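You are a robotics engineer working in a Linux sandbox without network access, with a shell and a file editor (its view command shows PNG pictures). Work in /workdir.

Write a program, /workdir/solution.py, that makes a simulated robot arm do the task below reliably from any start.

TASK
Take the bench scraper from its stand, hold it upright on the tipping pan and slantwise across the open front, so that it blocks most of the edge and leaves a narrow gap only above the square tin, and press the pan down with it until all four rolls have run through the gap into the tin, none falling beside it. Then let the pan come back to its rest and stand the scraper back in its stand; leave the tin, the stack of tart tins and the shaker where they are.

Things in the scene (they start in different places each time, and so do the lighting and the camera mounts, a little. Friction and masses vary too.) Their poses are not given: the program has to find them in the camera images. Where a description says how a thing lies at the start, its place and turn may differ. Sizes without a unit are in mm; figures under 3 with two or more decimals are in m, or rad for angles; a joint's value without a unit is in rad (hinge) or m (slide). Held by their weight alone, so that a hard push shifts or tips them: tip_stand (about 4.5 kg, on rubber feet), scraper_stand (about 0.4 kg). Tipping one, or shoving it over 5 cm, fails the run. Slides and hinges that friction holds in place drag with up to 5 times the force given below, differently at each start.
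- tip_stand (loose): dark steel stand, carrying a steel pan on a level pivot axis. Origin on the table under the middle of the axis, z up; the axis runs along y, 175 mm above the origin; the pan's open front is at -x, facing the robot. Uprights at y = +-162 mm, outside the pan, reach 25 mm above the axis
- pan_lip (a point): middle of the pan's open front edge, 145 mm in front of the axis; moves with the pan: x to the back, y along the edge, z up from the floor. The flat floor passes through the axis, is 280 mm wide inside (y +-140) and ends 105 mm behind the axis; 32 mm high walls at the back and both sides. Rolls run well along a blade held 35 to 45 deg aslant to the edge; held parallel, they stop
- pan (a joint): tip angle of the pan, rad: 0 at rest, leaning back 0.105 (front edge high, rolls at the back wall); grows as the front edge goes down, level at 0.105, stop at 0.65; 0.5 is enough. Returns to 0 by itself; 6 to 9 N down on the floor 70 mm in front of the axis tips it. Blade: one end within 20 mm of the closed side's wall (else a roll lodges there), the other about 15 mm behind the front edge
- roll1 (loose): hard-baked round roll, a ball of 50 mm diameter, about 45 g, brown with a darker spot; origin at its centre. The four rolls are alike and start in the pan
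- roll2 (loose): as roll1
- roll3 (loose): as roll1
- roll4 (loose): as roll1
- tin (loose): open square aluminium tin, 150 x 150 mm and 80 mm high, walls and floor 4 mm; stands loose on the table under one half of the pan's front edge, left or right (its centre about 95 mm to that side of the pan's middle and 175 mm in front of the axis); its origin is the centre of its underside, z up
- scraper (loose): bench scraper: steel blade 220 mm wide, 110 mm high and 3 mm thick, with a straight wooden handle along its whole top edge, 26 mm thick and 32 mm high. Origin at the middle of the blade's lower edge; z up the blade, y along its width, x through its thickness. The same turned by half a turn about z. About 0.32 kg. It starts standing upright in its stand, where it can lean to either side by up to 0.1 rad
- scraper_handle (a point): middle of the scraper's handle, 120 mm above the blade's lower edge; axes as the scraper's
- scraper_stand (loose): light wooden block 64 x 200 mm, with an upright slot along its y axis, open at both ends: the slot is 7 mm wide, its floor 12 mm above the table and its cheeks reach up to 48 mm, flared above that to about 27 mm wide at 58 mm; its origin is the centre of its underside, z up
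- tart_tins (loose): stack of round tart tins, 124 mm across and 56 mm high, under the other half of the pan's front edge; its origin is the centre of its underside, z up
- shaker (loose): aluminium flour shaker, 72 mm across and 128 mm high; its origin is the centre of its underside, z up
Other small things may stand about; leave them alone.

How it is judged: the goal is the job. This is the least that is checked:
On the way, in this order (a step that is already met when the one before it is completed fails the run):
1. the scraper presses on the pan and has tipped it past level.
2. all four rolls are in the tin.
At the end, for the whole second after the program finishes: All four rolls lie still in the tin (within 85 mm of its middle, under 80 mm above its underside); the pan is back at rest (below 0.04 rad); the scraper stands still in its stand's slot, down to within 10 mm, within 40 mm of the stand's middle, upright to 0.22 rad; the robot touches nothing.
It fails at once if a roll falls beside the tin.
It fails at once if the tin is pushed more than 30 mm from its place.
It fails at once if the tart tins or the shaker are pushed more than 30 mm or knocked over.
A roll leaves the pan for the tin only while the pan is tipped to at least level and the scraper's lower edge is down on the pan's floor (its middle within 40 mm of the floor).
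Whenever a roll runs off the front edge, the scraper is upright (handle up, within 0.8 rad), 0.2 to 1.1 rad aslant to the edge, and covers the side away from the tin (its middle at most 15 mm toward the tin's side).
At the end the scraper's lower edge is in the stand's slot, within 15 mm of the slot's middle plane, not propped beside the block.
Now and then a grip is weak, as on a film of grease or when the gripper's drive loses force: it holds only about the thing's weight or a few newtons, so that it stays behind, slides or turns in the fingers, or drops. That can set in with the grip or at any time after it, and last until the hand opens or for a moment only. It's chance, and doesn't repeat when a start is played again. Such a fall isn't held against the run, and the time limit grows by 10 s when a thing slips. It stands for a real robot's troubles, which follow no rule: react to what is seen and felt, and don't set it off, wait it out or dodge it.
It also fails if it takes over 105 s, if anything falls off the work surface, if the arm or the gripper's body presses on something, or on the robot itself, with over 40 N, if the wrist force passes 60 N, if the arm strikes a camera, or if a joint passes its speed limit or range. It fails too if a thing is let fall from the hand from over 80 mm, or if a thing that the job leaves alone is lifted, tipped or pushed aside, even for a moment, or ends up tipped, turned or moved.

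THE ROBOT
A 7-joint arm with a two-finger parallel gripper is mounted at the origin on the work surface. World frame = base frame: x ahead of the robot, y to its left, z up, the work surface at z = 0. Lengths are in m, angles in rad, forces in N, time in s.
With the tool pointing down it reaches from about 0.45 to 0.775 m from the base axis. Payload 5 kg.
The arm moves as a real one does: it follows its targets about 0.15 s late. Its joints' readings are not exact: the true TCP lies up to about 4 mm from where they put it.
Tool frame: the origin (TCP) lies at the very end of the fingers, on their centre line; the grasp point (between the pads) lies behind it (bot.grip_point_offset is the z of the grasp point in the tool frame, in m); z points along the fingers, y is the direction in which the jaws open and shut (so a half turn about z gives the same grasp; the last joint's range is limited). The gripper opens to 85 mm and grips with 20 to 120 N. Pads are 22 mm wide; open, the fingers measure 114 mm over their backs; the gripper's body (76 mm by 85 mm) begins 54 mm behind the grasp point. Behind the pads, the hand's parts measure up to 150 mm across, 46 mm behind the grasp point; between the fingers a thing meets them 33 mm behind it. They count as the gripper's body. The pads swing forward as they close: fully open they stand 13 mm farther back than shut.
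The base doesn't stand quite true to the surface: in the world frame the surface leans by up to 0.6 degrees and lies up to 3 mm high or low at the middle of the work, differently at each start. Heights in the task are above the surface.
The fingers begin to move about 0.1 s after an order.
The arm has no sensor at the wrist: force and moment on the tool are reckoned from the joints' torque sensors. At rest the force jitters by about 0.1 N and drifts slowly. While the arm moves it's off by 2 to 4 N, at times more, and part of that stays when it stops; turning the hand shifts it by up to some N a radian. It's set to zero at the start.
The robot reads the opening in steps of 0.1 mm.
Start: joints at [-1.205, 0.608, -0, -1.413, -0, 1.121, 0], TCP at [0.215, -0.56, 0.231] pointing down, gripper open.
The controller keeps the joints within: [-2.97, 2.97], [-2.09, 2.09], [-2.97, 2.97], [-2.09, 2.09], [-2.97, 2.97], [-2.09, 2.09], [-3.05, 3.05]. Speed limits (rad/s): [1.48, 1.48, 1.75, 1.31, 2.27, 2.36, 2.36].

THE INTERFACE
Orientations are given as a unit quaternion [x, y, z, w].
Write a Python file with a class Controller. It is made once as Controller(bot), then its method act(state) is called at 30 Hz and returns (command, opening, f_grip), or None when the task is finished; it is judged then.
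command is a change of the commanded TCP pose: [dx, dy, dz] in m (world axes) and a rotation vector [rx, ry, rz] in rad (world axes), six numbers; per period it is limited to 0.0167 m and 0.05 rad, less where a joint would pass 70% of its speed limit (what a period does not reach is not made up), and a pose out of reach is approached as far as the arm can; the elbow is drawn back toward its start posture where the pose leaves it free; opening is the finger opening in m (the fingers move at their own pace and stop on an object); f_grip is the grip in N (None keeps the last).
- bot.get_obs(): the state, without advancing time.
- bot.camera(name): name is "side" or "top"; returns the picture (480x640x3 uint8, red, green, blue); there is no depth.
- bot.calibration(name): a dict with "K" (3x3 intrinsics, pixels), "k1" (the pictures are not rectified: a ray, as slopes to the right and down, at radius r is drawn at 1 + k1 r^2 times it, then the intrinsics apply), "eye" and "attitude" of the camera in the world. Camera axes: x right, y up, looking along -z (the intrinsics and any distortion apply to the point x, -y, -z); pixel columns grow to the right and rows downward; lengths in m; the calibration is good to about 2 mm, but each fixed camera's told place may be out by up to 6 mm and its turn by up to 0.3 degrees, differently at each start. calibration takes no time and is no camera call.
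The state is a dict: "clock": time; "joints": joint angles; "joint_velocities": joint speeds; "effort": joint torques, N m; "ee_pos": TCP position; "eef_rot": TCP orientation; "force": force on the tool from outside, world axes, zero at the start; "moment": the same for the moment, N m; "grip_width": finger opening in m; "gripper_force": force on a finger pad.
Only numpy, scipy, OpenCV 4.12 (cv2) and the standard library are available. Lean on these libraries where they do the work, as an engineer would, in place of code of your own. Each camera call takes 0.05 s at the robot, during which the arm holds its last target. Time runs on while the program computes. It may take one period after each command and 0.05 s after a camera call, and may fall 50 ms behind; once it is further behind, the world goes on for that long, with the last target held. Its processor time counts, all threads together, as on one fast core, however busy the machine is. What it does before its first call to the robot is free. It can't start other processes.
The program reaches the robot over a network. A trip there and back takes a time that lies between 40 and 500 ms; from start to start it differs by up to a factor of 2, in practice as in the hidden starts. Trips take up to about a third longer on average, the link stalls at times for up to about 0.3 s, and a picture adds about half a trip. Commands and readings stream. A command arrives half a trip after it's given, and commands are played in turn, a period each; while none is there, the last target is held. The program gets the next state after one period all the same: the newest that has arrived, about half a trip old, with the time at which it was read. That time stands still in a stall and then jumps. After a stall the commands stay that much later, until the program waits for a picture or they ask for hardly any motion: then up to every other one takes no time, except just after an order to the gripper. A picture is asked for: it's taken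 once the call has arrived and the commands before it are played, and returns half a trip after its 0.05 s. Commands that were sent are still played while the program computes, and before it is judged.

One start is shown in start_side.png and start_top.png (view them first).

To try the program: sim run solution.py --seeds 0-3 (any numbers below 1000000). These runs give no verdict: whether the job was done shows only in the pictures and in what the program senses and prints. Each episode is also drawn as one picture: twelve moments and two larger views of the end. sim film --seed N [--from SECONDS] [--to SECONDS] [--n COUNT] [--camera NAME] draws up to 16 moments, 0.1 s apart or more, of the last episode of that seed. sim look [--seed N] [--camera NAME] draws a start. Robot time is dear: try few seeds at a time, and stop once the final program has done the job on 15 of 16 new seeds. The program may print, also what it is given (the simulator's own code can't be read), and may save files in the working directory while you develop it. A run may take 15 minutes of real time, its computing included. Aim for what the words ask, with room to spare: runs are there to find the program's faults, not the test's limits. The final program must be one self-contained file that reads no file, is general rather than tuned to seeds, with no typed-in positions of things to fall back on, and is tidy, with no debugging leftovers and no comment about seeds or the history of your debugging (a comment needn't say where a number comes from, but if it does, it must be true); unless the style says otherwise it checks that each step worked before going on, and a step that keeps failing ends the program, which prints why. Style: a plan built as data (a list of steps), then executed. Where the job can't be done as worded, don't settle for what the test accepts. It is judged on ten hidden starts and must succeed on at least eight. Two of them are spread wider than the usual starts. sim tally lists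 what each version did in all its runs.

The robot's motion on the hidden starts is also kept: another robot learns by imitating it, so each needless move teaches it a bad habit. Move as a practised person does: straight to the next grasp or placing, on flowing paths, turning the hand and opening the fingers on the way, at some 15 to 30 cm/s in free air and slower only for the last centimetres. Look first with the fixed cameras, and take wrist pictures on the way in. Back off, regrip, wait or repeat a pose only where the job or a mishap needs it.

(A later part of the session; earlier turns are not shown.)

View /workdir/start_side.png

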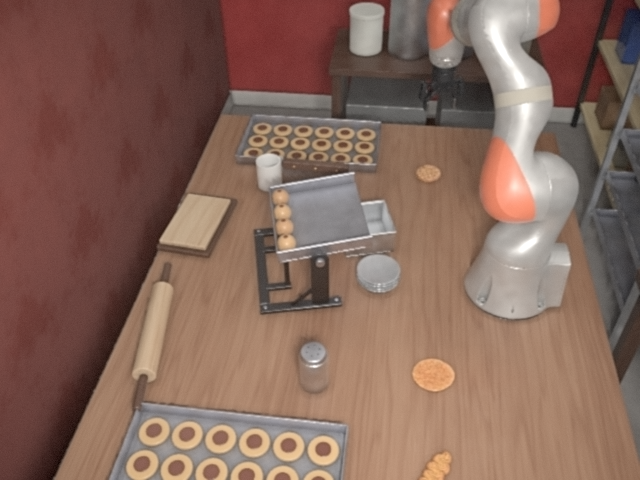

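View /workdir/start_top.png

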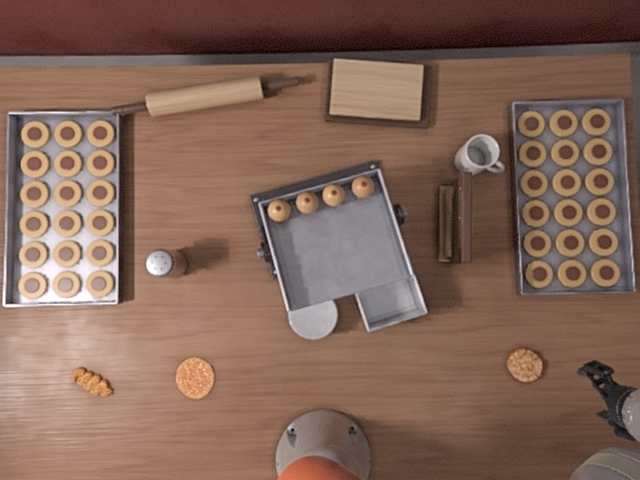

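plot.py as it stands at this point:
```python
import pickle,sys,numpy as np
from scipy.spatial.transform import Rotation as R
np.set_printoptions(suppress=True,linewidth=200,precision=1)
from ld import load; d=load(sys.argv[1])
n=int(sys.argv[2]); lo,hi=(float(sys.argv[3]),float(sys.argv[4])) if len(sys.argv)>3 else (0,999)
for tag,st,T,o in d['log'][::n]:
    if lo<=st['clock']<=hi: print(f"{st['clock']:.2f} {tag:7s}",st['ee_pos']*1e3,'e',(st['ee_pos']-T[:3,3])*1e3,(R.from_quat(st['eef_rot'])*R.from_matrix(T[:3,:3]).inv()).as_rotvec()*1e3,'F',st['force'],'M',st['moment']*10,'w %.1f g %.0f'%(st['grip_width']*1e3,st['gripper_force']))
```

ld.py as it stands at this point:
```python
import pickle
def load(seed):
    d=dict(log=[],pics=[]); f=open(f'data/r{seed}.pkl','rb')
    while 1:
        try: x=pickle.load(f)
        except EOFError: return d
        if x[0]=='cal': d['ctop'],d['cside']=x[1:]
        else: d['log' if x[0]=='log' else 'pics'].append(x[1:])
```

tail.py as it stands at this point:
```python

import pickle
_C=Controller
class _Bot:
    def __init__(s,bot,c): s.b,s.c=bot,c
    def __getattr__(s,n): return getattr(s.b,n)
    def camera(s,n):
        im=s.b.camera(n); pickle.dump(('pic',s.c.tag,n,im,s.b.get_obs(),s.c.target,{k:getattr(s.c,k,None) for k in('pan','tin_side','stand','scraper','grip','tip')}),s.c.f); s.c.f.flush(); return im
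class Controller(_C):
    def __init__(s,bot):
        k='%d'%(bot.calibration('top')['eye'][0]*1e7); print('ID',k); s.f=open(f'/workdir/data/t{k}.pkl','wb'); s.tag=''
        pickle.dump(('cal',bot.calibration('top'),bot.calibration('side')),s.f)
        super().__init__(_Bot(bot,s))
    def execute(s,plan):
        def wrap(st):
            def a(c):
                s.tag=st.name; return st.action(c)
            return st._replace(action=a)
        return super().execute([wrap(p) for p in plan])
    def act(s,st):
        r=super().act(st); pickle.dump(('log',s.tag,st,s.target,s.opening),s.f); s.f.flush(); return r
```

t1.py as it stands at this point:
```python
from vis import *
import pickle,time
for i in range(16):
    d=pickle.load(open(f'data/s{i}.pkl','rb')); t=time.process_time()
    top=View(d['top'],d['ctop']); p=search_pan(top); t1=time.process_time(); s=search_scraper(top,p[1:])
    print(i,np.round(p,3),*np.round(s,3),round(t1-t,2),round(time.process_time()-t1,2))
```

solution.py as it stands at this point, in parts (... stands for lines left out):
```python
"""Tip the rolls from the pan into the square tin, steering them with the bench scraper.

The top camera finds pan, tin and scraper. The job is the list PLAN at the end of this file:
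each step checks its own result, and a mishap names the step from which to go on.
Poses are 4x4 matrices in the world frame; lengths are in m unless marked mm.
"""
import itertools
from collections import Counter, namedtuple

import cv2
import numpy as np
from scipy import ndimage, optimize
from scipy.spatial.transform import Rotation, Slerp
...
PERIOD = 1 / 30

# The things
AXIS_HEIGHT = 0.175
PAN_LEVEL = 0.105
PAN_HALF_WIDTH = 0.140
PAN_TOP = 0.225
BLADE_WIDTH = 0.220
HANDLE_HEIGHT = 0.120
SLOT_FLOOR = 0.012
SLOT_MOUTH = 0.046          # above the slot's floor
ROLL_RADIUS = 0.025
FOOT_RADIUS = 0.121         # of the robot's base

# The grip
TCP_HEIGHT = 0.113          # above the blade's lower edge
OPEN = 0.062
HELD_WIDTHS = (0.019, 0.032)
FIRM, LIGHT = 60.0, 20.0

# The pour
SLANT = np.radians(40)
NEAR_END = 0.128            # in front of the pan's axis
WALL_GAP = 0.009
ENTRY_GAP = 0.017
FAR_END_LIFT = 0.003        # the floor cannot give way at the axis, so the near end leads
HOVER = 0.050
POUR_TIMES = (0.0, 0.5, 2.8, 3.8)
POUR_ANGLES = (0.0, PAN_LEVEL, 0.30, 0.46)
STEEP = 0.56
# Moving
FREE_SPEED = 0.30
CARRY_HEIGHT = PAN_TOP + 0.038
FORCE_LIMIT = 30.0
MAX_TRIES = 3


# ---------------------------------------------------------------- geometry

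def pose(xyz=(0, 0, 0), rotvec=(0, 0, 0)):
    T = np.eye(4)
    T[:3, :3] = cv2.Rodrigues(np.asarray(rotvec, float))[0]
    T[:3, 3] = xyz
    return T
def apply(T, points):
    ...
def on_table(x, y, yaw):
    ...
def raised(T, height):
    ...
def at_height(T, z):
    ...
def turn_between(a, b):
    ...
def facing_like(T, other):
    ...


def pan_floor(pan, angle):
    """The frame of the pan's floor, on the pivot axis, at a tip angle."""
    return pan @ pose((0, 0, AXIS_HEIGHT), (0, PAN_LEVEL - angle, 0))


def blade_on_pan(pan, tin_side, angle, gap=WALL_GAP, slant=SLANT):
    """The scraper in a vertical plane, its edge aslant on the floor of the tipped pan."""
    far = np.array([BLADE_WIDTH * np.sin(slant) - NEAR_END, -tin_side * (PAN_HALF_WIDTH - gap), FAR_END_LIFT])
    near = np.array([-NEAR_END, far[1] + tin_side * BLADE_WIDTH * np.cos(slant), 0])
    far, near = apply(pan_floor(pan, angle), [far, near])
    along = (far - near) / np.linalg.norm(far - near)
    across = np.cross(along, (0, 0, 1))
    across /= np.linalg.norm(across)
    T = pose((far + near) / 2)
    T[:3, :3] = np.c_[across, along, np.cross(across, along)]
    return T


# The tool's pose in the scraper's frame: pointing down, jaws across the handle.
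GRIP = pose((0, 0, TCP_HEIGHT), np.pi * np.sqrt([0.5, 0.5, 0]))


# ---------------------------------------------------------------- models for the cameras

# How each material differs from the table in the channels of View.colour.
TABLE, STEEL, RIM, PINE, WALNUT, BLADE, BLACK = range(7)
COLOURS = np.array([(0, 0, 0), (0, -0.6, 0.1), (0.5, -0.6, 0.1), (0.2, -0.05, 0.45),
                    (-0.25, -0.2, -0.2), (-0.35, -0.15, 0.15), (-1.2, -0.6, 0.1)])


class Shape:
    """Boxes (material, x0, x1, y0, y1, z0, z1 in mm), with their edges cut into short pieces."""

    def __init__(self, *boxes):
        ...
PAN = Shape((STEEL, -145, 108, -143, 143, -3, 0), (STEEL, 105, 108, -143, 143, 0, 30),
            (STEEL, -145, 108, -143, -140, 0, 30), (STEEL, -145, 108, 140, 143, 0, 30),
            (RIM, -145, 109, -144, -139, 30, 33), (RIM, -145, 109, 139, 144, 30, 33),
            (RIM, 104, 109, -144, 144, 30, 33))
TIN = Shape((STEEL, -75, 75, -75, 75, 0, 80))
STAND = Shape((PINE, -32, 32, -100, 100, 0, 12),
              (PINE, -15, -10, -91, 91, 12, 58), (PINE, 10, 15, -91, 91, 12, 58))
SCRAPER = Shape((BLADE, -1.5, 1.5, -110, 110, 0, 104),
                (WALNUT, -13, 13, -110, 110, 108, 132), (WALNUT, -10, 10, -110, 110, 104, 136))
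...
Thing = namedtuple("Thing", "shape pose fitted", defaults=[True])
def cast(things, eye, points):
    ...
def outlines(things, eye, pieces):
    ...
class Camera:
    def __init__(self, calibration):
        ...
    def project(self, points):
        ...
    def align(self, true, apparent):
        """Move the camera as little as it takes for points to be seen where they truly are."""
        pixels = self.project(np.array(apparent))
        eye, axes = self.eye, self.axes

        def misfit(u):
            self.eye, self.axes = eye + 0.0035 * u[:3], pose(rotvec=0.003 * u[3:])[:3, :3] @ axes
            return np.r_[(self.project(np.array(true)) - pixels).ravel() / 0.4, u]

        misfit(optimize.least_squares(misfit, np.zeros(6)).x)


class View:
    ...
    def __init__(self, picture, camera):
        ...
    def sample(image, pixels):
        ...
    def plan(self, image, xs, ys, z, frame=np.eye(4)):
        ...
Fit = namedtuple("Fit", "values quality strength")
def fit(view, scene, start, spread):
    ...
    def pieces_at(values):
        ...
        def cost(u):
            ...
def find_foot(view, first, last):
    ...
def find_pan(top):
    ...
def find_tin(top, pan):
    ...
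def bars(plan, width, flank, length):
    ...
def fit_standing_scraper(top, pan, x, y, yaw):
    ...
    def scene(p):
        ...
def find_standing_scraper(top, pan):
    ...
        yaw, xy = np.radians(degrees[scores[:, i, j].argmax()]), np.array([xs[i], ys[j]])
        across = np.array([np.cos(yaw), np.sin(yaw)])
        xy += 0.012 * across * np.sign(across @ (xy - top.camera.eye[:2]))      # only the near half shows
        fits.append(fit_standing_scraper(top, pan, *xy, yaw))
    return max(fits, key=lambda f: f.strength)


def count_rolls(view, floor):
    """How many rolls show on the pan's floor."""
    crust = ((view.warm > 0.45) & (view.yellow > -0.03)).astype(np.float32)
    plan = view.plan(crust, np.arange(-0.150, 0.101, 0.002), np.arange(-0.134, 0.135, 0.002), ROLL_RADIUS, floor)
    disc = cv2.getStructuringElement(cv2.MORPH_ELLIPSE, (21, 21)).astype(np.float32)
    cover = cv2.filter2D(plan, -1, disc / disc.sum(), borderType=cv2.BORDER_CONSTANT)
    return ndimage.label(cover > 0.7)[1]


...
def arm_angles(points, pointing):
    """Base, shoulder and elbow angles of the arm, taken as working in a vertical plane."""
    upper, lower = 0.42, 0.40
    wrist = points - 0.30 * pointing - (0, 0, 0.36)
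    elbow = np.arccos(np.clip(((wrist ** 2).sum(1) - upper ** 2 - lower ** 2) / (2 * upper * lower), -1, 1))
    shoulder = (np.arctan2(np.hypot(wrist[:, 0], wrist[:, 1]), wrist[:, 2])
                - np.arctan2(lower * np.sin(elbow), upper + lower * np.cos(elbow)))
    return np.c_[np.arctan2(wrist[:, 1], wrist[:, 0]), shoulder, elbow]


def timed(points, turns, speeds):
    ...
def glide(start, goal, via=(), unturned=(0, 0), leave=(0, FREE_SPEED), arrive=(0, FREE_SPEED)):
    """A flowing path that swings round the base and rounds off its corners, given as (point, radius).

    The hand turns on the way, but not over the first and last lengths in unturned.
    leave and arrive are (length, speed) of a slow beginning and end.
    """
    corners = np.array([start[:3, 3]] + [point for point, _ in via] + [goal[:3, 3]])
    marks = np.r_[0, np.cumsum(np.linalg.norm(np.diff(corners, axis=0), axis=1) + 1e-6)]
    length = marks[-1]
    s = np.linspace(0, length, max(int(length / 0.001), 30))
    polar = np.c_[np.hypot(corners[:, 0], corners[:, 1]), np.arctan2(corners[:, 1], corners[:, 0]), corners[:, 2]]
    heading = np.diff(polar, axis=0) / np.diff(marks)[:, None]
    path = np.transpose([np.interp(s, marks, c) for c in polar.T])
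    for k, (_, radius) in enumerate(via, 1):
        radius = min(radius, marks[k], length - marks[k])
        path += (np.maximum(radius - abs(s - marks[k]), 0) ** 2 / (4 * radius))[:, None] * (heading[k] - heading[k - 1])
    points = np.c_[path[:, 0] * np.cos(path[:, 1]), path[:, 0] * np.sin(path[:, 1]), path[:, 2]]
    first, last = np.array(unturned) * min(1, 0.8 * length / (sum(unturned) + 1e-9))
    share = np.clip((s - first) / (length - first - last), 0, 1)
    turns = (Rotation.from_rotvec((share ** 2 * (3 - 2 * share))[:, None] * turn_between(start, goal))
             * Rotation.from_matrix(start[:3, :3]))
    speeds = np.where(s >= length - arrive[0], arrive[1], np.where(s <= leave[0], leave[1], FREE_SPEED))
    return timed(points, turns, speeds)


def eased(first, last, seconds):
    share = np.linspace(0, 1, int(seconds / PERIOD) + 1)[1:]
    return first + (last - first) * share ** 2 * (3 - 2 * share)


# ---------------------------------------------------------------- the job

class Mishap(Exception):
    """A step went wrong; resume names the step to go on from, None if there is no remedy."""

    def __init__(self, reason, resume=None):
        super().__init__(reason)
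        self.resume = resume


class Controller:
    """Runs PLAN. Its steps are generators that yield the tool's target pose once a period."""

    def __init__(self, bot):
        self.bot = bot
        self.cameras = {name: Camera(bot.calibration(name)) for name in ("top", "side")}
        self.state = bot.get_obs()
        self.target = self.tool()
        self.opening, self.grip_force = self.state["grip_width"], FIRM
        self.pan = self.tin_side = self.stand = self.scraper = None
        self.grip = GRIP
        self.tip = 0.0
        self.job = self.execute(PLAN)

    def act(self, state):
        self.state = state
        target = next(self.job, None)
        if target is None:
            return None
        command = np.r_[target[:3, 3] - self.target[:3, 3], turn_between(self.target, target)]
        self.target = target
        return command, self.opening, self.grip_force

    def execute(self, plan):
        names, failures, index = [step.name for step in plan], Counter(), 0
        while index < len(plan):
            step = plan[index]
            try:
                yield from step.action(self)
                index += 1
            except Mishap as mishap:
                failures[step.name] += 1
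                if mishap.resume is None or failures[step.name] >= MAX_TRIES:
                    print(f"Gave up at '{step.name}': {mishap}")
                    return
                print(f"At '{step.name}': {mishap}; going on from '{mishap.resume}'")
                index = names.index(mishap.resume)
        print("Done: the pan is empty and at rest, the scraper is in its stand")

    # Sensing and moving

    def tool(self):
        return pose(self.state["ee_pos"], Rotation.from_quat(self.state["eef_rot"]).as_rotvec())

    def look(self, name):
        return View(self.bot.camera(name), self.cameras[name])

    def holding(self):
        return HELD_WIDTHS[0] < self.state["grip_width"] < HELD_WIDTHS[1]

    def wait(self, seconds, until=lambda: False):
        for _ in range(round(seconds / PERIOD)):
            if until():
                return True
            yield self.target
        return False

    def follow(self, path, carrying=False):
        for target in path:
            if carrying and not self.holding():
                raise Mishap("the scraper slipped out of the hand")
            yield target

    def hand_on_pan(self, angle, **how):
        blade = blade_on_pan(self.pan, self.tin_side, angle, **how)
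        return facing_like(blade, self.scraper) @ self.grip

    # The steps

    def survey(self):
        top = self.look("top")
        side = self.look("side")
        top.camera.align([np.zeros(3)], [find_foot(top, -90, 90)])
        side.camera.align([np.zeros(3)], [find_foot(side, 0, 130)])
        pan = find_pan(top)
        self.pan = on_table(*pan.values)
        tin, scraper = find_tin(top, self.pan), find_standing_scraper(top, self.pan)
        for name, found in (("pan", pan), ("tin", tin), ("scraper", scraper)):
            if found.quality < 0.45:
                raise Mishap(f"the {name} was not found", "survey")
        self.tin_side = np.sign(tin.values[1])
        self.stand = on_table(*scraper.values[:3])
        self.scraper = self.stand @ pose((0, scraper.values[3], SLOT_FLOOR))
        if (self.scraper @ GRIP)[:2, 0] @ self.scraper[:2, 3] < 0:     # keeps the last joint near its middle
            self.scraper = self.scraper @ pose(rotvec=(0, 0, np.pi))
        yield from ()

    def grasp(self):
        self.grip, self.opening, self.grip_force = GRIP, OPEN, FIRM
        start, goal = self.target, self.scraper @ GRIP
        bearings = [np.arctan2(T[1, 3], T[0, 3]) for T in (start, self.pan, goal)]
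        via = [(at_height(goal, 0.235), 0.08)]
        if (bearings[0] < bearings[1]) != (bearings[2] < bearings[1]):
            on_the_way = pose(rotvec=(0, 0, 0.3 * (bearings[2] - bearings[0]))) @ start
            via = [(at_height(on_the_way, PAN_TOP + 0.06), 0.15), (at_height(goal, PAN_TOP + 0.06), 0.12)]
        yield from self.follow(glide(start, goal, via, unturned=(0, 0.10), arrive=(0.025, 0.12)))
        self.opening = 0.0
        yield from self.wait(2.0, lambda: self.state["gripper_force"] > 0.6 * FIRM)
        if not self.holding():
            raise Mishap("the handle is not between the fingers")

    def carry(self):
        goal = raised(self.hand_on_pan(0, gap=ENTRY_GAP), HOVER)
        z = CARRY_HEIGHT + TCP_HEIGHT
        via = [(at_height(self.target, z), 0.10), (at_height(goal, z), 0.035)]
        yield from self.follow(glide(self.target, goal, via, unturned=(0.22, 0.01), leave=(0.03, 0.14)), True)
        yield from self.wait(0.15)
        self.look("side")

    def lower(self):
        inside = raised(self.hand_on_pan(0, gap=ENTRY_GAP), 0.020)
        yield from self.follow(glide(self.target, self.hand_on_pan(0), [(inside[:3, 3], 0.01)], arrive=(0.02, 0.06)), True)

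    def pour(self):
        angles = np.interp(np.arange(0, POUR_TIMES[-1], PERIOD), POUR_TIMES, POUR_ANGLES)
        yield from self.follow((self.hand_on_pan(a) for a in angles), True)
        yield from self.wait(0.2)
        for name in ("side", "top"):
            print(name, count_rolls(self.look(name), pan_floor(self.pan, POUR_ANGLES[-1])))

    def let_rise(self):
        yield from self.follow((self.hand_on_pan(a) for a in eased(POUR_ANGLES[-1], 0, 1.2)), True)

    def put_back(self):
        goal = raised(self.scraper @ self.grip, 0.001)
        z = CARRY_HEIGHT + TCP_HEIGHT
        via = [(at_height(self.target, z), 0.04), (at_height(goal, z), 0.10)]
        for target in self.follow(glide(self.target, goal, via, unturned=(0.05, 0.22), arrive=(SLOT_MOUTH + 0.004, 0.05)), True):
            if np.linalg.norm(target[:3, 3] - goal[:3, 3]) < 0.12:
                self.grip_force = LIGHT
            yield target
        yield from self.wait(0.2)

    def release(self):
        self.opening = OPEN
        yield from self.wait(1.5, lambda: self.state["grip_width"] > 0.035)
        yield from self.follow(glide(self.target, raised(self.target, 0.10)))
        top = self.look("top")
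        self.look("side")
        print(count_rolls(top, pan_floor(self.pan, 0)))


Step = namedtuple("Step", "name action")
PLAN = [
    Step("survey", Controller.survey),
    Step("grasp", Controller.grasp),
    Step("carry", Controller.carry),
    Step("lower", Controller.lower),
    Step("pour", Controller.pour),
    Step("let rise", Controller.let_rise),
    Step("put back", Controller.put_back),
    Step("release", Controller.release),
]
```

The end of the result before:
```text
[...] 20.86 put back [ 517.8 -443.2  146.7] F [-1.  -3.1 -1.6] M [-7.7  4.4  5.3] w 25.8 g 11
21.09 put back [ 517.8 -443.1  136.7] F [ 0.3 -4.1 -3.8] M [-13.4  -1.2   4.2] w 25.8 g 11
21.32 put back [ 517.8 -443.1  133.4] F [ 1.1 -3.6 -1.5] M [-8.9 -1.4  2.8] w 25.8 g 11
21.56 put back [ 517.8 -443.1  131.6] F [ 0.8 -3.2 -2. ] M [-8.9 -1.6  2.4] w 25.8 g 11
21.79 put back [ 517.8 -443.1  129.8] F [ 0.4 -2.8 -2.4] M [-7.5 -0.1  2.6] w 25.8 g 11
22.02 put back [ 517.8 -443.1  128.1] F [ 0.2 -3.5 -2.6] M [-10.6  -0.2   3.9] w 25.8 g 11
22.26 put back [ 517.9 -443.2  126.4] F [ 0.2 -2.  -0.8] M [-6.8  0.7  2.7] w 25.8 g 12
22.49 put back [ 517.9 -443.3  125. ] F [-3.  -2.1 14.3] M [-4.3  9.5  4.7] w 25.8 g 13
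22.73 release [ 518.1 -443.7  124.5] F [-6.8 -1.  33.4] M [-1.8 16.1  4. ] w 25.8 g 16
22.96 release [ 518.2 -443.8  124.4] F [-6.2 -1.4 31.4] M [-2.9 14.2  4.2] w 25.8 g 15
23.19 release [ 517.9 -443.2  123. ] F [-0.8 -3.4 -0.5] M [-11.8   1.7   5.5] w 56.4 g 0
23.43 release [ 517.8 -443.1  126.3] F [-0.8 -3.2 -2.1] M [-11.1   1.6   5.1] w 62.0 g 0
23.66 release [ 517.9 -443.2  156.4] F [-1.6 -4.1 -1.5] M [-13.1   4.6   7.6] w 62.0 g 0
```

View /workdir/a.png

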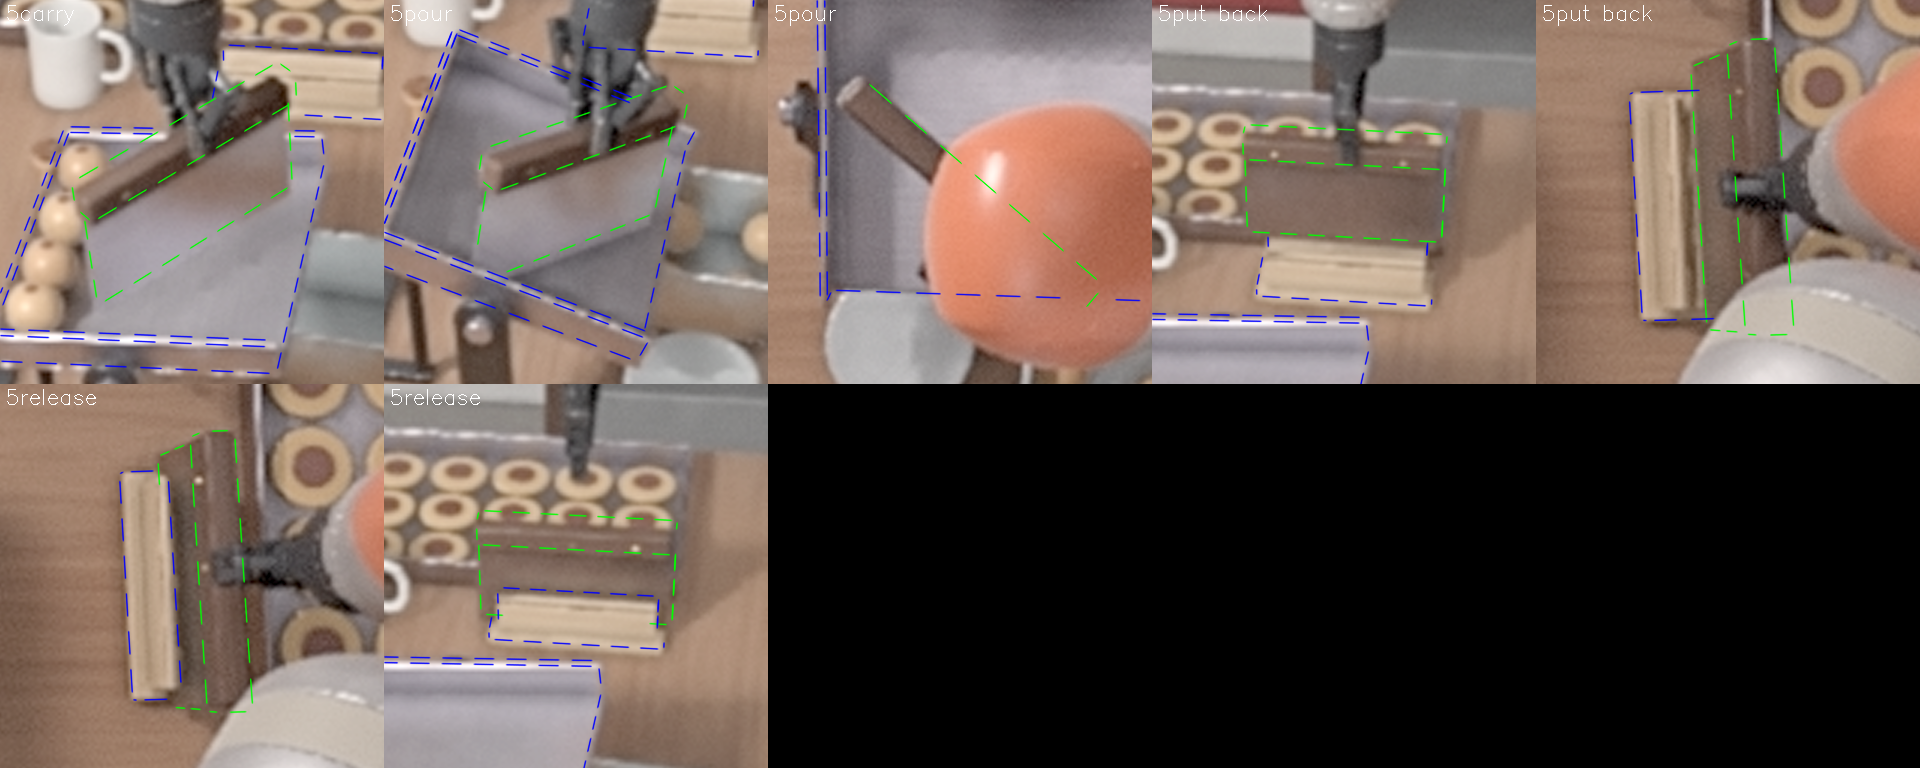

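```bash
cd /workdir; python3 plot.py 2 1 5.7 6.6| sed 's/ e .*F/ F/'; sim tally
```

View /workdir/pics/film_31_2.png

```text
5.70 grasp   [547.4 319.5 125.1] F [-0.5  1.1  0.9] M [-0.9 -0.4 -0.3] w 28.8 g 0
5.73 carry   [547.5 319.6 125.2] F [ 0.1  6.8 11.5] M [14.2  1.3 -0.2] w 25.1 g 59
5.77 carry   [547.6 319.8 125.3] F [-1.1  1.1  6.5] M [ 3.   1.2 -0.4] w 25.0 g 59
5.80 carry   [547.6 319.8 125.3] F [-1.2  1.6  8.6] M [ 3.8  1.6 -0.4] w 25.0 g 59
5.83 carry   [547.6 319.8 125.3] F [-1.3  1.7  8.7] M [ 3.7  1.7 -0.3] w 25.0 g 59
5.87 carry   [547.6 319.8 125.3] F [-1.3  1.6  8.8] M [ 3.5  1.8 -0.3] w 25.0 g 59
5.90 carry   [547.6 319.8 125.3] F [-1.4  1.8  8.8] M [ 3.5  1.8 -0.5] w 25.0 g 59
5.93 carry   [547.6 319.9 125.3] F [-0.4  0.1  2.4] M [-3.3 -1.1 -0.4] w 25.0 g 58
5.97 carry   [547.5 319.7 125.2] F [0.2 1.2 3.8] M [-0.2 -0.8 -0.1] w 25.0 g 58
6.00 carry   [547.5 319.6 125.3] F [-0.3  1.  -2.4] M [-0.6 -0.  -0.2] w 25.3 g 41
6.03 carry   [547.4 319.5 125.5] F [ 0.3  1.5 -2.6] M [ 0.3 -0.3  0.2] w 25.5 g 31
6.07 carry   [547.3 319.5 126.2] F [-0.4  1.6 -2.9] M [ 0.9 -0.2 -0.3] w 25.5 g 29
6.10 carry   [547.3 319.4 127.4] F [-0.   2.5 -3.8] M [ 1.4 -0.   0.2] w 25.5 g 28
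6.13 carry   [547.3 319.4 129.3] F [-0.3  0.7 -3.1] M [ 1.4 -0.2 -0. ] w 25.5 g 26
6.17 carry   [547.3 319.4 131.9] F [ 0.   1.1 -3.3] M [ 1.2  0.  -0.1] w 25.5 g 24
6.20 carry   [547.3 319.4 135. ] F [ 1.   0.6 -2.8] M [0.5 0.3 0.7] w 25.5 g 22
6.23 carry   [547.3 319.4 138.7] F [ 1.5  0.7 -2.3] M [0.3 0.6 1.1] w 25.5 g 19
6.27 carry   [547.4 319.4 142.7] F [-0.3 -0.5 -3.5] M [ 1.7 -0.3 -0.2] w 25.5 g 16
6.30 carry   [547.4 319.4 147. ] F [ 1.1 -1.2 -2.5] M [0.9 0.3 0.8] w 25.3 g 17
6.33 carry   [547.4 319.4 151.6] F [ 0.8  0.8 -2.2] M [0.5 0.4 0.7] w 22.7 g 0
6.37 carry   [547.5 319.5 156.7] F [-0.6  1.4 -2.1] M [ 0.3 -0.3 -0.4] w 17.4 g 0
version 1, grab.py: 2 runs, on seeds 0-1; peak wrist force 0 N, highest fall 0 mm, largest shift of a thing to be left alone 0 mm
version 2, grab.py: 16 runs, on seeds 0-15; peak wrist force 0 N, highest fall 0 mm, largest shift of a thing to be left alone 0 mm
version 3, dev.py: 2 runs, on seeds 2-3; peak wrist force 72 N, highest fall 99 mm, largest shift of a thing to be left alone 2 mm
version 4, dev.py: 1 runs, on seeds 2; peak wrist force 60 N, highest fall 0 mm, largest shift of a thing to be left alone 0 mm
version 5, dev.py: 1 runs, on seeds 3; peak wrist force 20 N, highest fall 103 mm, largest shift of a thing to be left alone 1 mm
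version 6, dev.py: 4 runs, on seeds 2-5; peak wrist force 58 N, highest fall 119 mm, largest shift of a thing to be left alone 1 mm
version 7, dev.py: 3 runs, on seeds 2,4-5; peak wrist force 64 N, highest fall 121 mm, largest shift of a thing to be left alone 2 mm
version 8, dev.py: 2 runs, on seeds 2,5; peak wrist force 34 N, highest fall 110 mm, largest shift of a thing to be left alone 1 mm
The program as it stands hasn't run.
```

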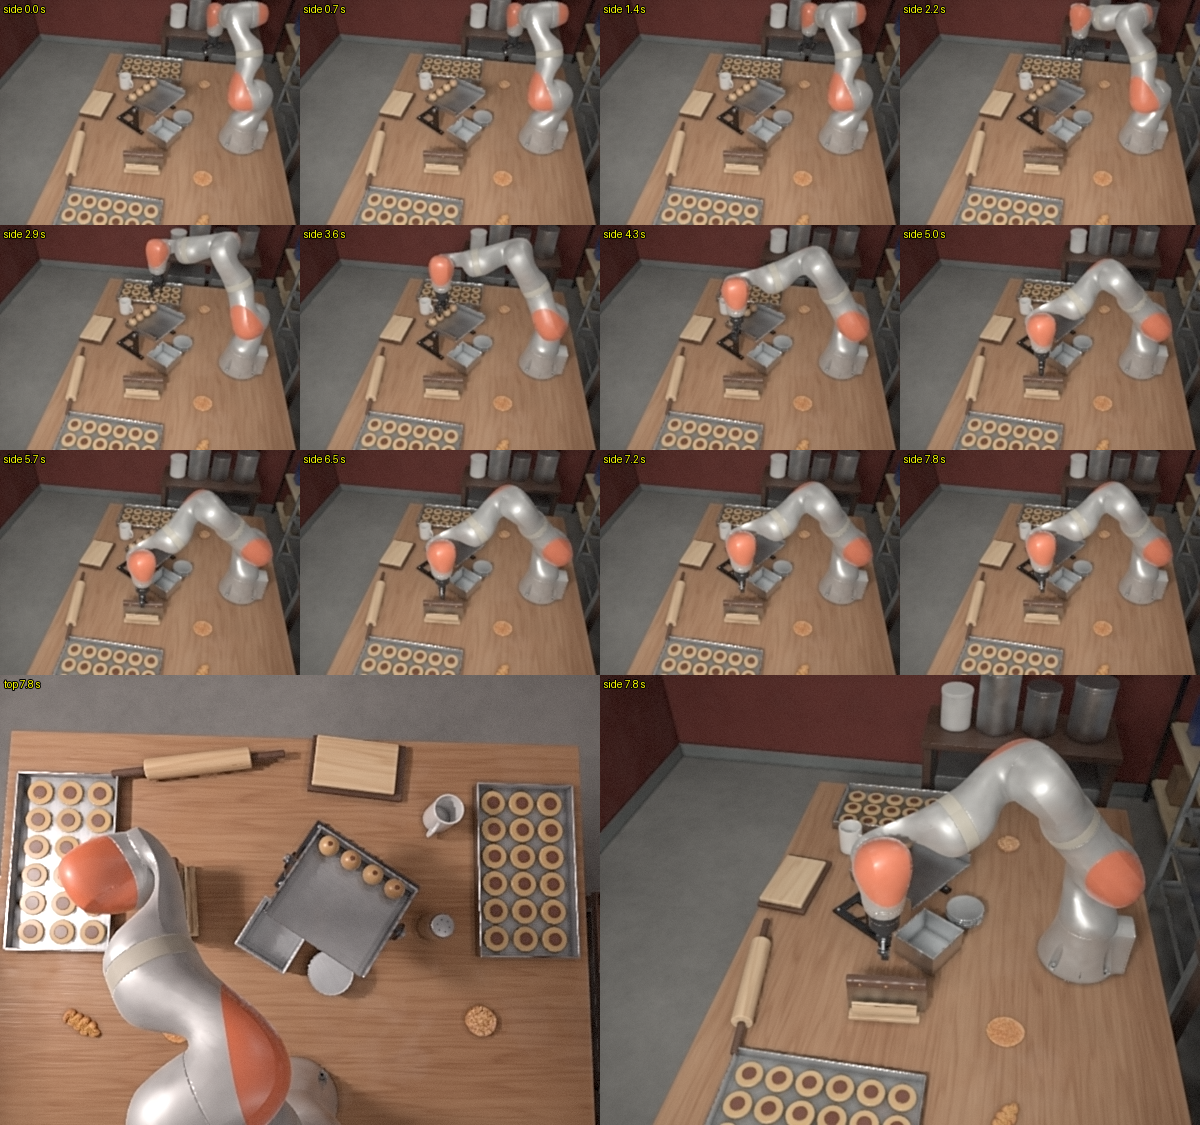

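```bash
cd /workdir; python3 - <<'E'
s=open('solution.py').read()
a=s.index('# The grip'); b=s.index('# ---------------------------------------------------------------- geometry')
s=s[:a]+'''# The grip. Held nearer to the palm, the handle makes the fingers curl.
TCP_HEIGHT = 0.113          # above the blade's lower edge
GRIP_FORCE = 55.0
OPEN, WIDE_OPEN = 0.062, 0.076
AJAR = 0.046                # lets go of the handle but keeps it from toppling
EASED = 0.0257              # holds the handle with about 11 N, so that it gives way to the slot
HELD_WIDTHS = (0.019, 0.032)

# Height above the slot's floor at which to let go, by how well the scraper's place in the hand is known.
PLAY_AS_GRASPED, PLAY_REGRIPPED, PLAY_SLIPPED = 0.005, 0.013, 0.030

# The pour
SLANTS = np.radians((40, 45, 37))       # for the first try and further ones
NEAR_END = 0.128            # in front of the pan's axis
WALL_GAP = 0.009
ENTRY_GAP = 0.009           # more room while the blade passes the wall's rim
FAR_END_LIFT = 0.004        # the floor cannot give way at the axis, so the near end leads
POUR_TIMES = (0.0, 0.5, 2.8, 3.8)
POUR_ANGLES = (0.0, PAN_LEVEL, 0.30, 0.46)      # slowly past level, so that the rolls leave slowly
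STEEP = 0.56
PRESS_FORCE = 16.0          # more than this means that the blade bears on the axis

# Moving
FREE_SPEED = 0.30
CARRY_HEIGHT = PAN_TOP + 0.038 + TCP_HEIGHT
SHOULDER_HEIGHT, UPPER_ARM, FOREARM, HAND_LENGTH = 0.36, 0.42, 0.40, 0.30
WRIST_REACH = 0.80
BUMP_FORCE = 30.0
MAX_TRIES = 3


'''+s[b:]
s=s.replace("def blade_on_pan(pan, tin_side, angle, gap=WALL_GAP, slant=SLANT):","def blade_on_pan(pan, tin_side, angle, gap, slant):")
s=s.replace('''    upper, lower = 0.42, 0.40
    wrist = points - 0.30 * pointing - (0, 0, 0.36)
    elbow = np.arccos(np.clip(((wrist ** 2).sum(1) - upper ** 2 - lower ** 2) / (2 * upper * lower), -1, 1))
''','''    wrist = points - HAND_LENGTH * pointing - (0, 0, SHOULDER_HEIGHT)
    cosine = ((wrist ** 2).sum(1) - UPPER_ARM ** 2 - FOREARM ** 2) / (2 * UPPER_ARM * FOREARM)
    elbow = np.arccos(np.clip(cosine, -1, 1))
''').replace("np.arctan2(lower * np.sin(elbow), upper + lower * np.cos(elbow))","np.arctan2(FOREARM * np.sin(elbow), UPPER_ARM + FOREARM * np.cos(elbow))")
s=s.replace('''    points = np.c_[path[:, 0] * np.cos(path[:, 1]), path[:, 0] * np.sin(path[:, 1]), path[:, 2]]
''','''    out, bearing, z = path.T
    out = np.minimum(out, np.sqrt(WRIST_REACH ** 2 - (z + HAND_LENGTH - SHOULDER_HEIGHT) ** 2))
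    points = np.c_[out * np.cos(bearing), out * np.sin(bearing), z]
''')
s=s.replace('''def count_rolls''','''def fit_empty_stand(top, pan, stand):
    """Fit the stand's (x, y, yaw) in the frame of where it stood."""
    return fit(top, lambda p: [Thing(STAND, stand @ on_table(*p)), Thing(PAN, pan_floor(pan, 0), False)],
               (0, 0, 0), (0.025, 0.025, 0.15))


def pan_angle(side, pan, expected):
    """The pan's tip angle, allowing for an offset between the cameras."""
    return fit(side, lambda p: [Thing(PAN, pan_floor(pan @ on_table(p[0], p[1], 0), p[2]))],
               (0, 0, expected), (0.008, 0.012, 0.2)).values[2]


def count_rolls''')
s=s[:s.index('class Mishap')]+'''class Mishap(Exception):
    """A step went wrong; the message is a key of REMEDIES where there is a remedy."""


class Controller:
    """Runs PLAN. Its steps are generators that yield the tool's target pose once a period."""

    def __init__(self, bot):
        self.bot = bot
        self.cameras = {}
        self.state = bot.get_obs()
        self.target = self.tool()
        self.opening = self.state["grip_width"]
        self.pan = self.tin_side = self.stand = None
        self.home = None            # the scraper's pose in its stand
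        self.gripping = False
        self.slipped = False        # the grip has been weak since the fingers last closed
        self.play = PLAY_AS_GRASPED
        self.free_force = 0.0       # upward force read while the scraper hangs free
        self.tip = self.relief = 0.0
        self.gap, self.slant = WALL_GAP, SLANTS[0]
        self.poured = False
        self.failures = Counter()
        self.job = self.execute(PLAN)

    def act(self, state):
        self.state = state
        if self.gripping and state["gripper_force"] < 0.7 * GRIP_FORCE:
            self.slipped = True
        target = next(self.job, None)
        if target is None:
            return None
        command = np.r_[target[:3, 3] - self.target[:3, 3], turn_between(self.target, target)]
        self.target = target
        return command, self.opening, GRIP_FORCE

    def execute(self, plan):
        queue = list(plan)
        while queue:
            step = queue.pop(0)
            try:
                yield from step(self) or ()
            except Mishap as mishap:
                reason = str(mishap)
                self.failures[reason] += 1
                if reason not in REMEDIES or self.failures[reason] > MAX_TRIES:
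                    print(f"Gave up at {step.__name__}: {reason}")
                    return
                print(f"Mishap at {step.__name__}: {reason}")
                remedy = REMEDIES[reason]
                queue = remedy.steps + plan[plan.index(remedy.resume):]
        print("Done: the pan is empty and at rest, and the scraper is in its stand")

    # Sensing

    def tool(self):
        return pose(self.state["ee_pos"], Rotation.from_quat(self.state["eef_rot"]).as_rotvec())

    def look(self, name):
        """A view from a camera, which on first use is aligned on the robot's foot."""
        known = name in self.cameras
        if not known:
            self.cameras[name] = Camera(self.bot.calibration(name))
        view = View(self.bot.camera(name), self.cameras[name])
        if not known:
            view.camera.align(np.zeros(3), find_foot(view, *FOOT_ARCS[name]))
        return view

    def holding(self):
        return HELD_WIDTHS[0] < self.state["grip_width"] < HELD_WIDTHS[1]

    def pressing(self):
        return self.state["force"][2] - self.free_force

    def check_held(self):
        if self.holding():
            return
        in_slot = np.linalg.norm(self.state["ee_pos"] - (self.home @ GRIP)[:3, 3]) < 0.055
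        if self.poured:
            raise Mishap("the scraper fell on the way back")
        raise Mishap("the scraper stayed in its stand" if in_slot else "the scraper fell")

    def place_stand(self, found):
        self.stand = on_table(*found.values[:3])
        self.home = self.stand @ pose((0, found.values[3], SLOT_FLOOR))
        if (self.home @ GRIP)[:2, 0] @ self.home[:2, 3] < 0:      # keeps the last joint near its middle
            self.home = self.home @ pose(rotvec=(0, 0, np.pi))

    def track_stand(self, top, tolerance):
        """Aim anew at the empty stand if it has shifted across its slot."""
        found = fit_empty_stand(top, self.pan, self.stand)
        if found.quality > 0.7 and abs(found.values[0]) + 0.09 * abs(found.values[2]) > tolerance:
            moved = self.stand @ on_table(*found.values)
            self.home = moved @ np.linalg.inv(self.stand) @ self.home
            self.stand = moved

    def rolls_in_pan(self, *views):
        return max(count_rolls(view, pan_floor(self.pan, self.tip)) for view in views)

    # Moving

    def wait(self, seconds, until=lambda: False):
        for _ in range(round(seconds / PERIOD)):
            if until():
                return
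            yield self.target

    def open_hand(self, width):
        self.gripping, self.opening = False, width
        yield from self.wait(2.0, lambda: self.state["grip_width"] > 0.034)
        if self.state["grip_width"] <= 0.034:
            raise Mishap("the fingers do not open")

    def close_hand(self):
        self.opening = 0.0
        yield from self.wait(1.8, lambda: self.state["gripper_force"] > 0.85 * GRIP_FORCE)
        self.gripping, self.slipped = True, False

    def hand_on_pan(self, angle, more_gap=0.0):
        blade = blade_on_pan(self.pan, self.tin_side, angle, self.gap + more_gap, self.slant)
        return raised(facing_like(blade, self.home) @ GRIP, self.relief)

    def tip_through(self, angles):
        for angle in angles:
            self.check_held()
            self.relief = min(self.relief + 0.0004 * PERIOD * max(self.pressing() - PRESS_FORCE, 0), 0.008)
            self.tip = angle
            yield self.hand_on_pan(angle)

    # The steps of the plan

    def survey(self):
        top = self.look("top")
        pan = find_pan(top)
        self.pan = on_table(*pan.values)
        tin, scraper = find_tin(top, self.pan), find_standing_scraper(top, self.pan)
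        if min(pan.quality, tin.quality, scraper.quality) < 0.45:
            raise Mishap("pan, tin or scraper not found")
        self.tin_side = np.sign(tin.values[1])
        self.place_stand(scraper)

    def grasp(self):
        start, goal = self.target, self.home @ GRIP
        self.opening = WIDE_OPEN if self.failures else OPEN
        here, pan, there = (np.arctan2(T[1, 3], T[0, 3]) for T in (start, self.pan, goal))
        if np.linalg.norm((start - goal)[:2, 3]) < 0.02:
            via = []
        elif (here < pan) == (there < pan):
            via = [(at_height(goal, 0.235), 0.08)]
        else:
            before_pan = pose(rotvec=(0, 0, 0.3 * (there - here))) @ start
            via = [(at_height(before_pan, PAN_TOP + 0.06), 0.15), (at_height(goal, PAN_TOP + 0.06), 0.12)]
        yield from glide(start, goal, via, unturned=(0, 0.08), arrive=(0.02, 0.12))
        yield from self.close_hand()
        self.play, self.poured = PLAY_AS_GRASPED, False
        if not self.holding():
            raise Mishap("the fingers missed the handle")
        if self.state["gripper_force"] < 0.7 * GRIP_FORCE:
            raise Mishap("the grip is weak at the stand")

    def set_on_pan(self):
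        start, goal = self.target, self.hand_on_pan(0)
        entry = self.hand_on_pan(0, ENTRY_GAP)
        via = [(at_height(start, CARRY_HEIGHT), 0.10), (at_height(entry, CARRY_HEIGHT), 0.04),
               (raised(entry, 0.022)[:3, 3], 0.01)]
        for target in glide(start, goal, via, unturned=(CARRY_HEIGHT - 0.03 - start[2, 3], 0.05),
                            leave=(0.03, 0.14), arrive=(0.02, 0.06)):
            self.check_held()
            to_go = np.linalg.norm((target - goal)[:3, 3])
            if to_go > 0.08:
                self.free_force += 0.1 * self.pressing()
            if self.slipped and np.linalg.norm((target - self.home @ GRIP)[:3, 3]) < 0.16:
                raise Mishap("the grip is weak at the stand")
            if self.slipped and to_go < 0.045:
                raise Mishap("the grip is weak above the pan")
            if self.pressing() > BUMP_FORCE and to_go < 0.08:
                raise Mishap("the blade met the pan's wall")
            yield target

    def pour(self):
        angles = np.interp(np.arange(0, POUR_TIMES[-1], PERIOD), POUR_TIMES, POUR_ANGLES)
        for target in self.tip_through(angles):
            if self.tip < PAN_LEVEL + 0.03:
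                if self.slipped:
                    raise Mishap("the grip is weak on the pan")
                if self.pressing() > BUMP_FORCE and self.state["ee_pos"][2] > target[2, 3] + 0.02:
                    raise Mishap("the blade met the pan's wall")
            yield target
        side, top = self.look("side"), self.look("top")
        self.track_stand(top, 0.007)
        if self.rolls_in_pan(side, top):
            if not self.slipped:
                yield from self.tip_through(eased(self.tip, STEEP, 0.8))
            yield from self.wait(0.8)
            if self.rolls_in_pan(self.look("side"), self.look("top")):
                raise Mishap("rolls stay in the pan")
        self.poured = True

    def let_pan_rise(self):
        yield from self.tip_through(eased(self.tip, 0, 0.3 + 1.8 * self.tip))
        if self.slipped and self.poured:
            raise Mishap("the grip is weak after the pour")

    def put_back(self):
        start, seated = self.target, self.home @ GRIP
        via = [(at_height(start, CARRY_HEIGHT), 0.04), (at_height(seated, CARRY_HEIGHT), 0.10)]
        for target in glide(start, raised(seated, self.play), via,
                            unturned=(0.05, CARRY_HEIGHT - 0.03 - seated[2, 3]), arrive=(SLOT_MOUTH, 0.06)):
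            self.check_held()
            to_go = np.linalg.norm((target - seated)[:3, 3])
            if self.slipped and to_go < PLAY_SLIPPED:
                break
            if not self.slipped and to_go < SLOT_MOUTH + 0.07:
                self.gripping, self.opening = False, EASED
            if self.pressing() > BUMP_FORCE and self.state["ee_pos"][2] > seated[2, 3] + PLAY_SLIPPED and to_go < 0.1:
                raise Mishap("the blade missed the slot")
            yield target

    def let_go(self):
        yield from self.wait(0.07)
        yield from self.open_hand(OPEN)
        yield from glide(self.target, raised(self.home @ GRIP, 0.09))

    def inspect(self):
        top, side = self.look("top"), self.look("side")
        if self.rolls_in_pan(top, side):
            raise Mishap("rolls are still in the pan")
        if pan_angle(side, self.pan, 0) > 0.1:
            raise Mishap("the pan is not at rest")
        x, y, yaw = *self.stand[:2, 3], np.arctan2(self.stand[1, 0], self.stand[0, 0])
        if max(fit_standing_scraper(view, self.pan, x, y, yaw).quality for view in (top, side)) < 0.45:
            raise Mishap("the scraper is not seen in its stand")

    # The steps of the remedies

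    def let_down_in_stand(self):
        """The scraper may hang anywhere in the fingers: bring it just into the slot and let go."""
        low = raised(self.home @ GRIP, PLAY_SLIPPED)
        if self.target[2, 3] > low[2, 3]:
            for target in glide(self.target, low, [(at_height(low, self.target[2, 3] - 0.001), 0.01)], arrive=(0.03, 0.06)):
                if not self.holding() and self.state["ee_pos"][2] > low[2, 3] + 0.025:
                    raise Mishap("the scraper fell")
                yield target
        yield from self.wait(0.15)
        yield from self.open_hand(WIDE_OPEN)
        yield from self.wait(0.2)

    def find_scraper_again(self):
        """Swing the open hand out of the top camera's way and look for the scraper in its stand."""
        self.gripping, self.opening = False, WIDE_OPEN
        yield from self.wait(0.3)
        bearing, pan = (np.arctan2(T[1, 3], T[0, 3]) for T in (self.home, self.pan))
        aside = pose(rotvec=(0, 0, np.copysign(0.6, bearing - pan))) @ raised(self.home @ GRIP, 0.16)
        yield from glide(self.target, aside, [(at_height(self.target, max(self.target[2, 3] + 0.01, aside[2, 3])), 0.05)])
        yield from self.wait(0.15)
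        found = find_standing_scraper(self.look("top"), self.pan)
        if found.quality < 0.6:
            raise Mishap("the scraper is no longer in its stand")
        self.place_stand(found)

    def touch_down(self):
        """Feel for the pan's floor with a scraper that may have slid down in the fingers."""
        goal = self.hand_on_pan(0)
        for target in glide(self.target, goal, arrive=(0.028, 0.012)):
            self.check_held()
            if self.pressing() > 6:
                return
            yield target

    def regrip_on_pan(self):
        """With the blade standing on the pan's floor, take a fresh hold."""
        yield from self.wait(0.15)
        for width in (AJAR, OPEN):
            yield from self.open_hand(width)
            self.relief = 0.0
            yield from glide(self.target, self.hand_on_pan(0), arrive=(0.05, 0.06))
            yield from self.wait(0.15)
            yield from self.close_hand()
            self.check_held()
            self.play = PLAY_REGRIPPED
            if self.state["gripper_force"] > 0.7 * GRIP_FORCE:
                return
        raise Mishap("the grip stays weak")

    def change_slant(self):
        """Wait for the rolls to run back, then stand the blade at another slant and nearer to the wall."""
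        yield from self.wait(1.0)
        self.slant = SLANTS[self.failures["rolls stay in the pan"] % len(SLANTS)]
        self.gap = max(self.gap - 0.003, 0.003)
        goal = self.hand_on_pan(0)
        yield from glide(self.target, goal, [(raised(goal, 0.006)[:3, 3], 0.005)], arrive=(0.05, 0.04))

    def back_off_from_wall(self):
        self.tip, self.relief, self.gap = 0.0, 0.0, self.gap + 0.008
        yield from glide(self.target, raised(self.target, 0.05))

    def find_stand_again(self):
        """Lift the scraper away from the stand, which it hides, and look at the stand."""
        self.opening = 0.0
        away = self.hand_on_pan(0)
        yield from glide(self.target, raised(away, CARRY_HEIGHT - away[2, 3]),
                         [(at_height(self.target, CARRY_HEIGHT), 0.08)], unturned=(0.18, 0))
        self.gripping = True
        self.track_stand(self.look("top"), 0.0)


# Each step is a method of Controller.
C = Controller
PLAN = [C.survey, C.grasp, C.set_on_pan, C.pour, C.let_pan_rise, C.put_back, C.let_go, C.inspect]

# For each mishap: the steps that put it right, and the step of the plan from which to go on.
Remedy = namedtuple("Remedy", "steps resume")
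REMEDIES = {
    "pan, tin or scraper not found": Remedy([], C.survey),
    "the fingers missed the handle": Remedy([C.find_scraper_again], C.grasp),
    "the grip is weak at the stand": Remedy([C.let_down_in_stand], C.grasp),
    "the scraper stayed in its stand": Remedy([C.let_down_in_stand], C.grasp),
    "the scraper fell": Remedy([C.find_scraper_again], C.grasp),
    "the grip is weak above the pan": Remedy([C.touch_down, C.regrip_on_pan], C.pour),
    "the grip is weak on the pan": Remedy([C.let_pan_rise, C.regrip_on_pan], C.pour),
    "the blade met the pan's wall": Remedy([C.back_off_from_wall], C.set_on_pan),
    "rolls stay in the pan": Remedy([C.let_pan_rise, C.regrip_on_pan, C.change_slant], C.pour),
    "the grip is weak after the pour": Remedy([C.regrip_on_pan], C.put_back),
    "the blade missed the slot": Remedy([C.find_stand_again], C.put_back),
    "the scraper fell on the way back": Remedy([C.find_scraper_again], C.inspect),
    "rolls are still in the pan": Remedy([], C.grasp),
    "the pan is not at rest": Remedy([], C.inspect),
}
'''
s=s.replace('''FOOT_RADIUS = 0.121         # of the robot's base
''','''FOOT_RADIUS = 0.121         # of the robot's base
FOOT_ARCS = {"top": (-90, 90), "side": (0, 130)}        # bearings in degrees between which its rim shows
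''')
s=s.replace('''for points to be seen where they truly are."""
        pixels = self.project(np.array(apparent))''','''for a point to be seen where it truly is."""
        pixel = self.project(apparent)''').replace("(self.project(np.array(true)) - pixels).ravel() / 0.4","(self.project(true) - pixel) / 0.4")
s=s.replace("The top camera finds pan, tin and scraper. The job is the list PLAN at the end of this file:\neach step checks its own result, and a mishap names the step from which to go on.","The top camera finds pan, tin and scraper. The job is the list PLAN at the end of this file;\nits steps check their results, and the table REMEDIES says how to go on after a mishap.")
s=s.replace("WALNUT, BLADE, BLACK = range(7)","WALNUT, BLADE = range(6)").replace(", (-1.2, -0.6, 0.1)])","])").replace("HANDLE_HEIGHT = 0.120\n","")
open('solution.py','w').write(s)
E
cat > tail.py <<'E'

import pickle,sys
_C=Controller
def _tag():
    f=sys._getframe()
    while f:
        if f.f_code.co_name=='execute': return f.f_locals['step'].__name__
        f=f.f_back
class _Bot:
    def __init__(s,bot,c): s.b,s.c=bot,c
    def __getattr__(s,n): return getattr(s.b,n)
    def camera(s,n):
        im=s.b.camera(n); pickle.dump(('pic',_tag(),n,im,s.c.state,s.c.target,{k:getattr(s.c,k,None) for k in('pan','tin_side','stand','home','tip')}),s.c.f); s.c.f.flush(); return im
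class Controller(_C):
    def __init__(s,bot):
        k='%d'%(bot.calibration('top')['eye'][0]*1e7); print('ID',k); s.f=open(f'/workdir/data/t{k}.pkl','wb')
        pickle.dump(('cal',bot.calibration('top'),bot.calibration('side')),s.f)
        super().__init__(_Bot(bot,s))
    def act(s,st):
        r=super().act(st); fr=s.job.gi_frame
        pickle.dump(('log',fr.f_locals['step'].__name__ if fr else 'end',st,s.target,s.opening),s.f); s.f.flush(); return r
E
cat > t7.py <<'E'
from solution import *
from ld import load
import pickle
np.set_printoptions(suppress=True,linewidth=200,precision=3)
for i in range(16):
    d=pickle.load(open(f'data/s{i}.pkl','rb')); V={}
    for n in('top','side'):
        V[n]=v=View(d[n],Camera(d['c'+n])); v.camera.align(np.zeros(3),find_foot(v,*FOOT_ARCS[n]))
    pan=on_table(*find_pan(V['top']).values); sc=find_standing_scraper(V['top'],pan)
    print(i,[count_rolls(v,pan_floor(pan,0)) for v in V.values()],'ang %.3f'%pan_angle(V['side'],pan,0),'q %.2f side q %.2f'%(sc.quality,fit_standing_scraper(V['side'],pan,*sc.values[:3]).quality))
for seed in (3,4,5):
    d=load(seed); C={n:Camera(d['c'+n]) for n in('top','side')}
    for tag,n,im,st,T,k in d['pics']:
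        v=View(im,C[n])
        if tag=='survey': C[n].align(np.zeros(3),find_foot(v,*FOOT_ARCS[n])); continue
        S=k['stand']
        if tag=='pour': print(seed,tag,n,fit_empty_stand(v,k['pan'],S) if n=='top' else (pan_angle(v,k['pan'],.46),pan_angle(v,k['pan'],0),find_foot(v,0,130)))
        if tag=='release': print(seed,tag,n,fit_standing_scraper(v,k['pan'],*S[:2,3],np.arctan2(S[1,0],S[0,0])),pan_angle(v,k['pan'],0))
        if tag=='pour': print('   empty as standing',fit_standing_scraper(v,k['pan'],*S[:2,3],np.arctan2(S[1,0],S[0,0]))[1:])
E
python3 t7.py
```

```text
0 [3, 2] ang -0.001 q 0.69 side q 0.87
1 [4, 2] ang -0.007 q 0.89 side q 0.68
2 [4, 2] ang 0.021 q 0.82 side q 0.71
3 [4, 1] ang 0.018 q 0.91 side q 0.33
4 [4, 1] ang 0.006 q 0.75 side q 0.73
5 [4, 1] ang -0.011 q 0.74 side q 0.66
6 [4, 2] ang 0.004 q 0.77 side q 0.58
7 [4, 2] ang 0.013 q 0.91 side q 0.79
8 [4, 2] ang -0.000 q 0.78 side q 0.68
9 [4, 0] ang -0.019 q 0.89 side q 0.45
10 [4, 0] ang -0.006 q 0.95 side q 0.60
11 [4, 1] ang 0.000 q 0.83 side q 0.67
12 [4, 1] ang 0.008 q 0.75 side q 0.73
13 [4, 3] ang -0.011 q 0.84 side q 0.83
14 [4, 3] ang 0.008 q 0.85 side q 0.71
15 [4, 2] ang -0.000 q 0.83 side q 0.69
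3 pour side (np.float64(0.4846582645038212), np.float64(0.09868558568749439), array([-0.   , -0.001,  0.   ]))
   empty as standing (np.float64(0.2972871066840615), np.float64(4.450429403948323))
3 pour top Fit(values=array([-0.001, -0.   , -0.   ]), quality=np.float64(0.9971650976821993), strength=np.float64(14.143703700761572))
   empty as standing (np.float64(0.6267382991954982), np.float64(15.921345049449652))
3 release top Fit(values=array([ 0.504, -0.291,  1.644, -0.001, -0.009]), quality=np.float64(0.7931062516984084), strength=np.float64(21.396723803087095)) 0.00956732480860727
3 release side Fit(values=array([ 0.502, -0.293,  1.613,  0.012,  0.055]), quality=np.float64(0.37089308357440803), strength=np.float64(6.462224248332637)) 0.012379756812756293
4 pour side (np.float64(0.41383605757119035), np.float64(0.2355965753079511), array([-0.   , -0.001,  0.   ]))
   empty as standing (np.float64(0.6679874109647623), np.float64(13.046539996399945))
4 pour top Fit(values=array([-0.004, -0.001, -0.   ]), quality=np.float64(0.9679876751501086), strength=np.float64(12.850020006979303))
   empty as standing (np.float64(0.725954205092983), np.float64(17.477699636188017))
4 release top Fit(values=array([ 0.456,  0.321,  1.775, -0.002, -0.072]), quality=np.float64(0.6389323241144689), strength=np.float64(18.73943569185336)) -7.227228855184453e-05
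4 release side Fit(values=array([0.453, 0.327, 1.777, 0.001, 0.012]), quality=np.float64(0.7132593766726526), strength=np.float64(17.321785385710584)) -0.014231292962068888
5 pour side (np.float64(0.48995254401605354), np.float64(0.044044654235127975), array([0., 0., 0.]))
   empty as standing (np.float64(0.26102727362271444), np.float64(6.320755240624627))
5 pour top Fit(values=array([-0.001,  0.001, -0.016]), quality=np.float64(0.9535778706972657), strength=np.float64(14.467327530964862))
   empty as standing (np.float64(0.7920059622794973), np.float64(25.129488884175338))
5 release top Fit(values=array([ 0.515, -0.443,  1.595, -0.002, -0.006]), quality=np.float64(0.7318442168452468), strength=np.float64(20.970978776448803)) 0.00021380348766846248
5 release side Fit(values=array([ 0.515, -0.432,  1.588,  0.   ,  0.049]), quality=np.float64(0.6958372753050002), strength=np.float64(17.883619508830073)) -0.011777055946850702
```

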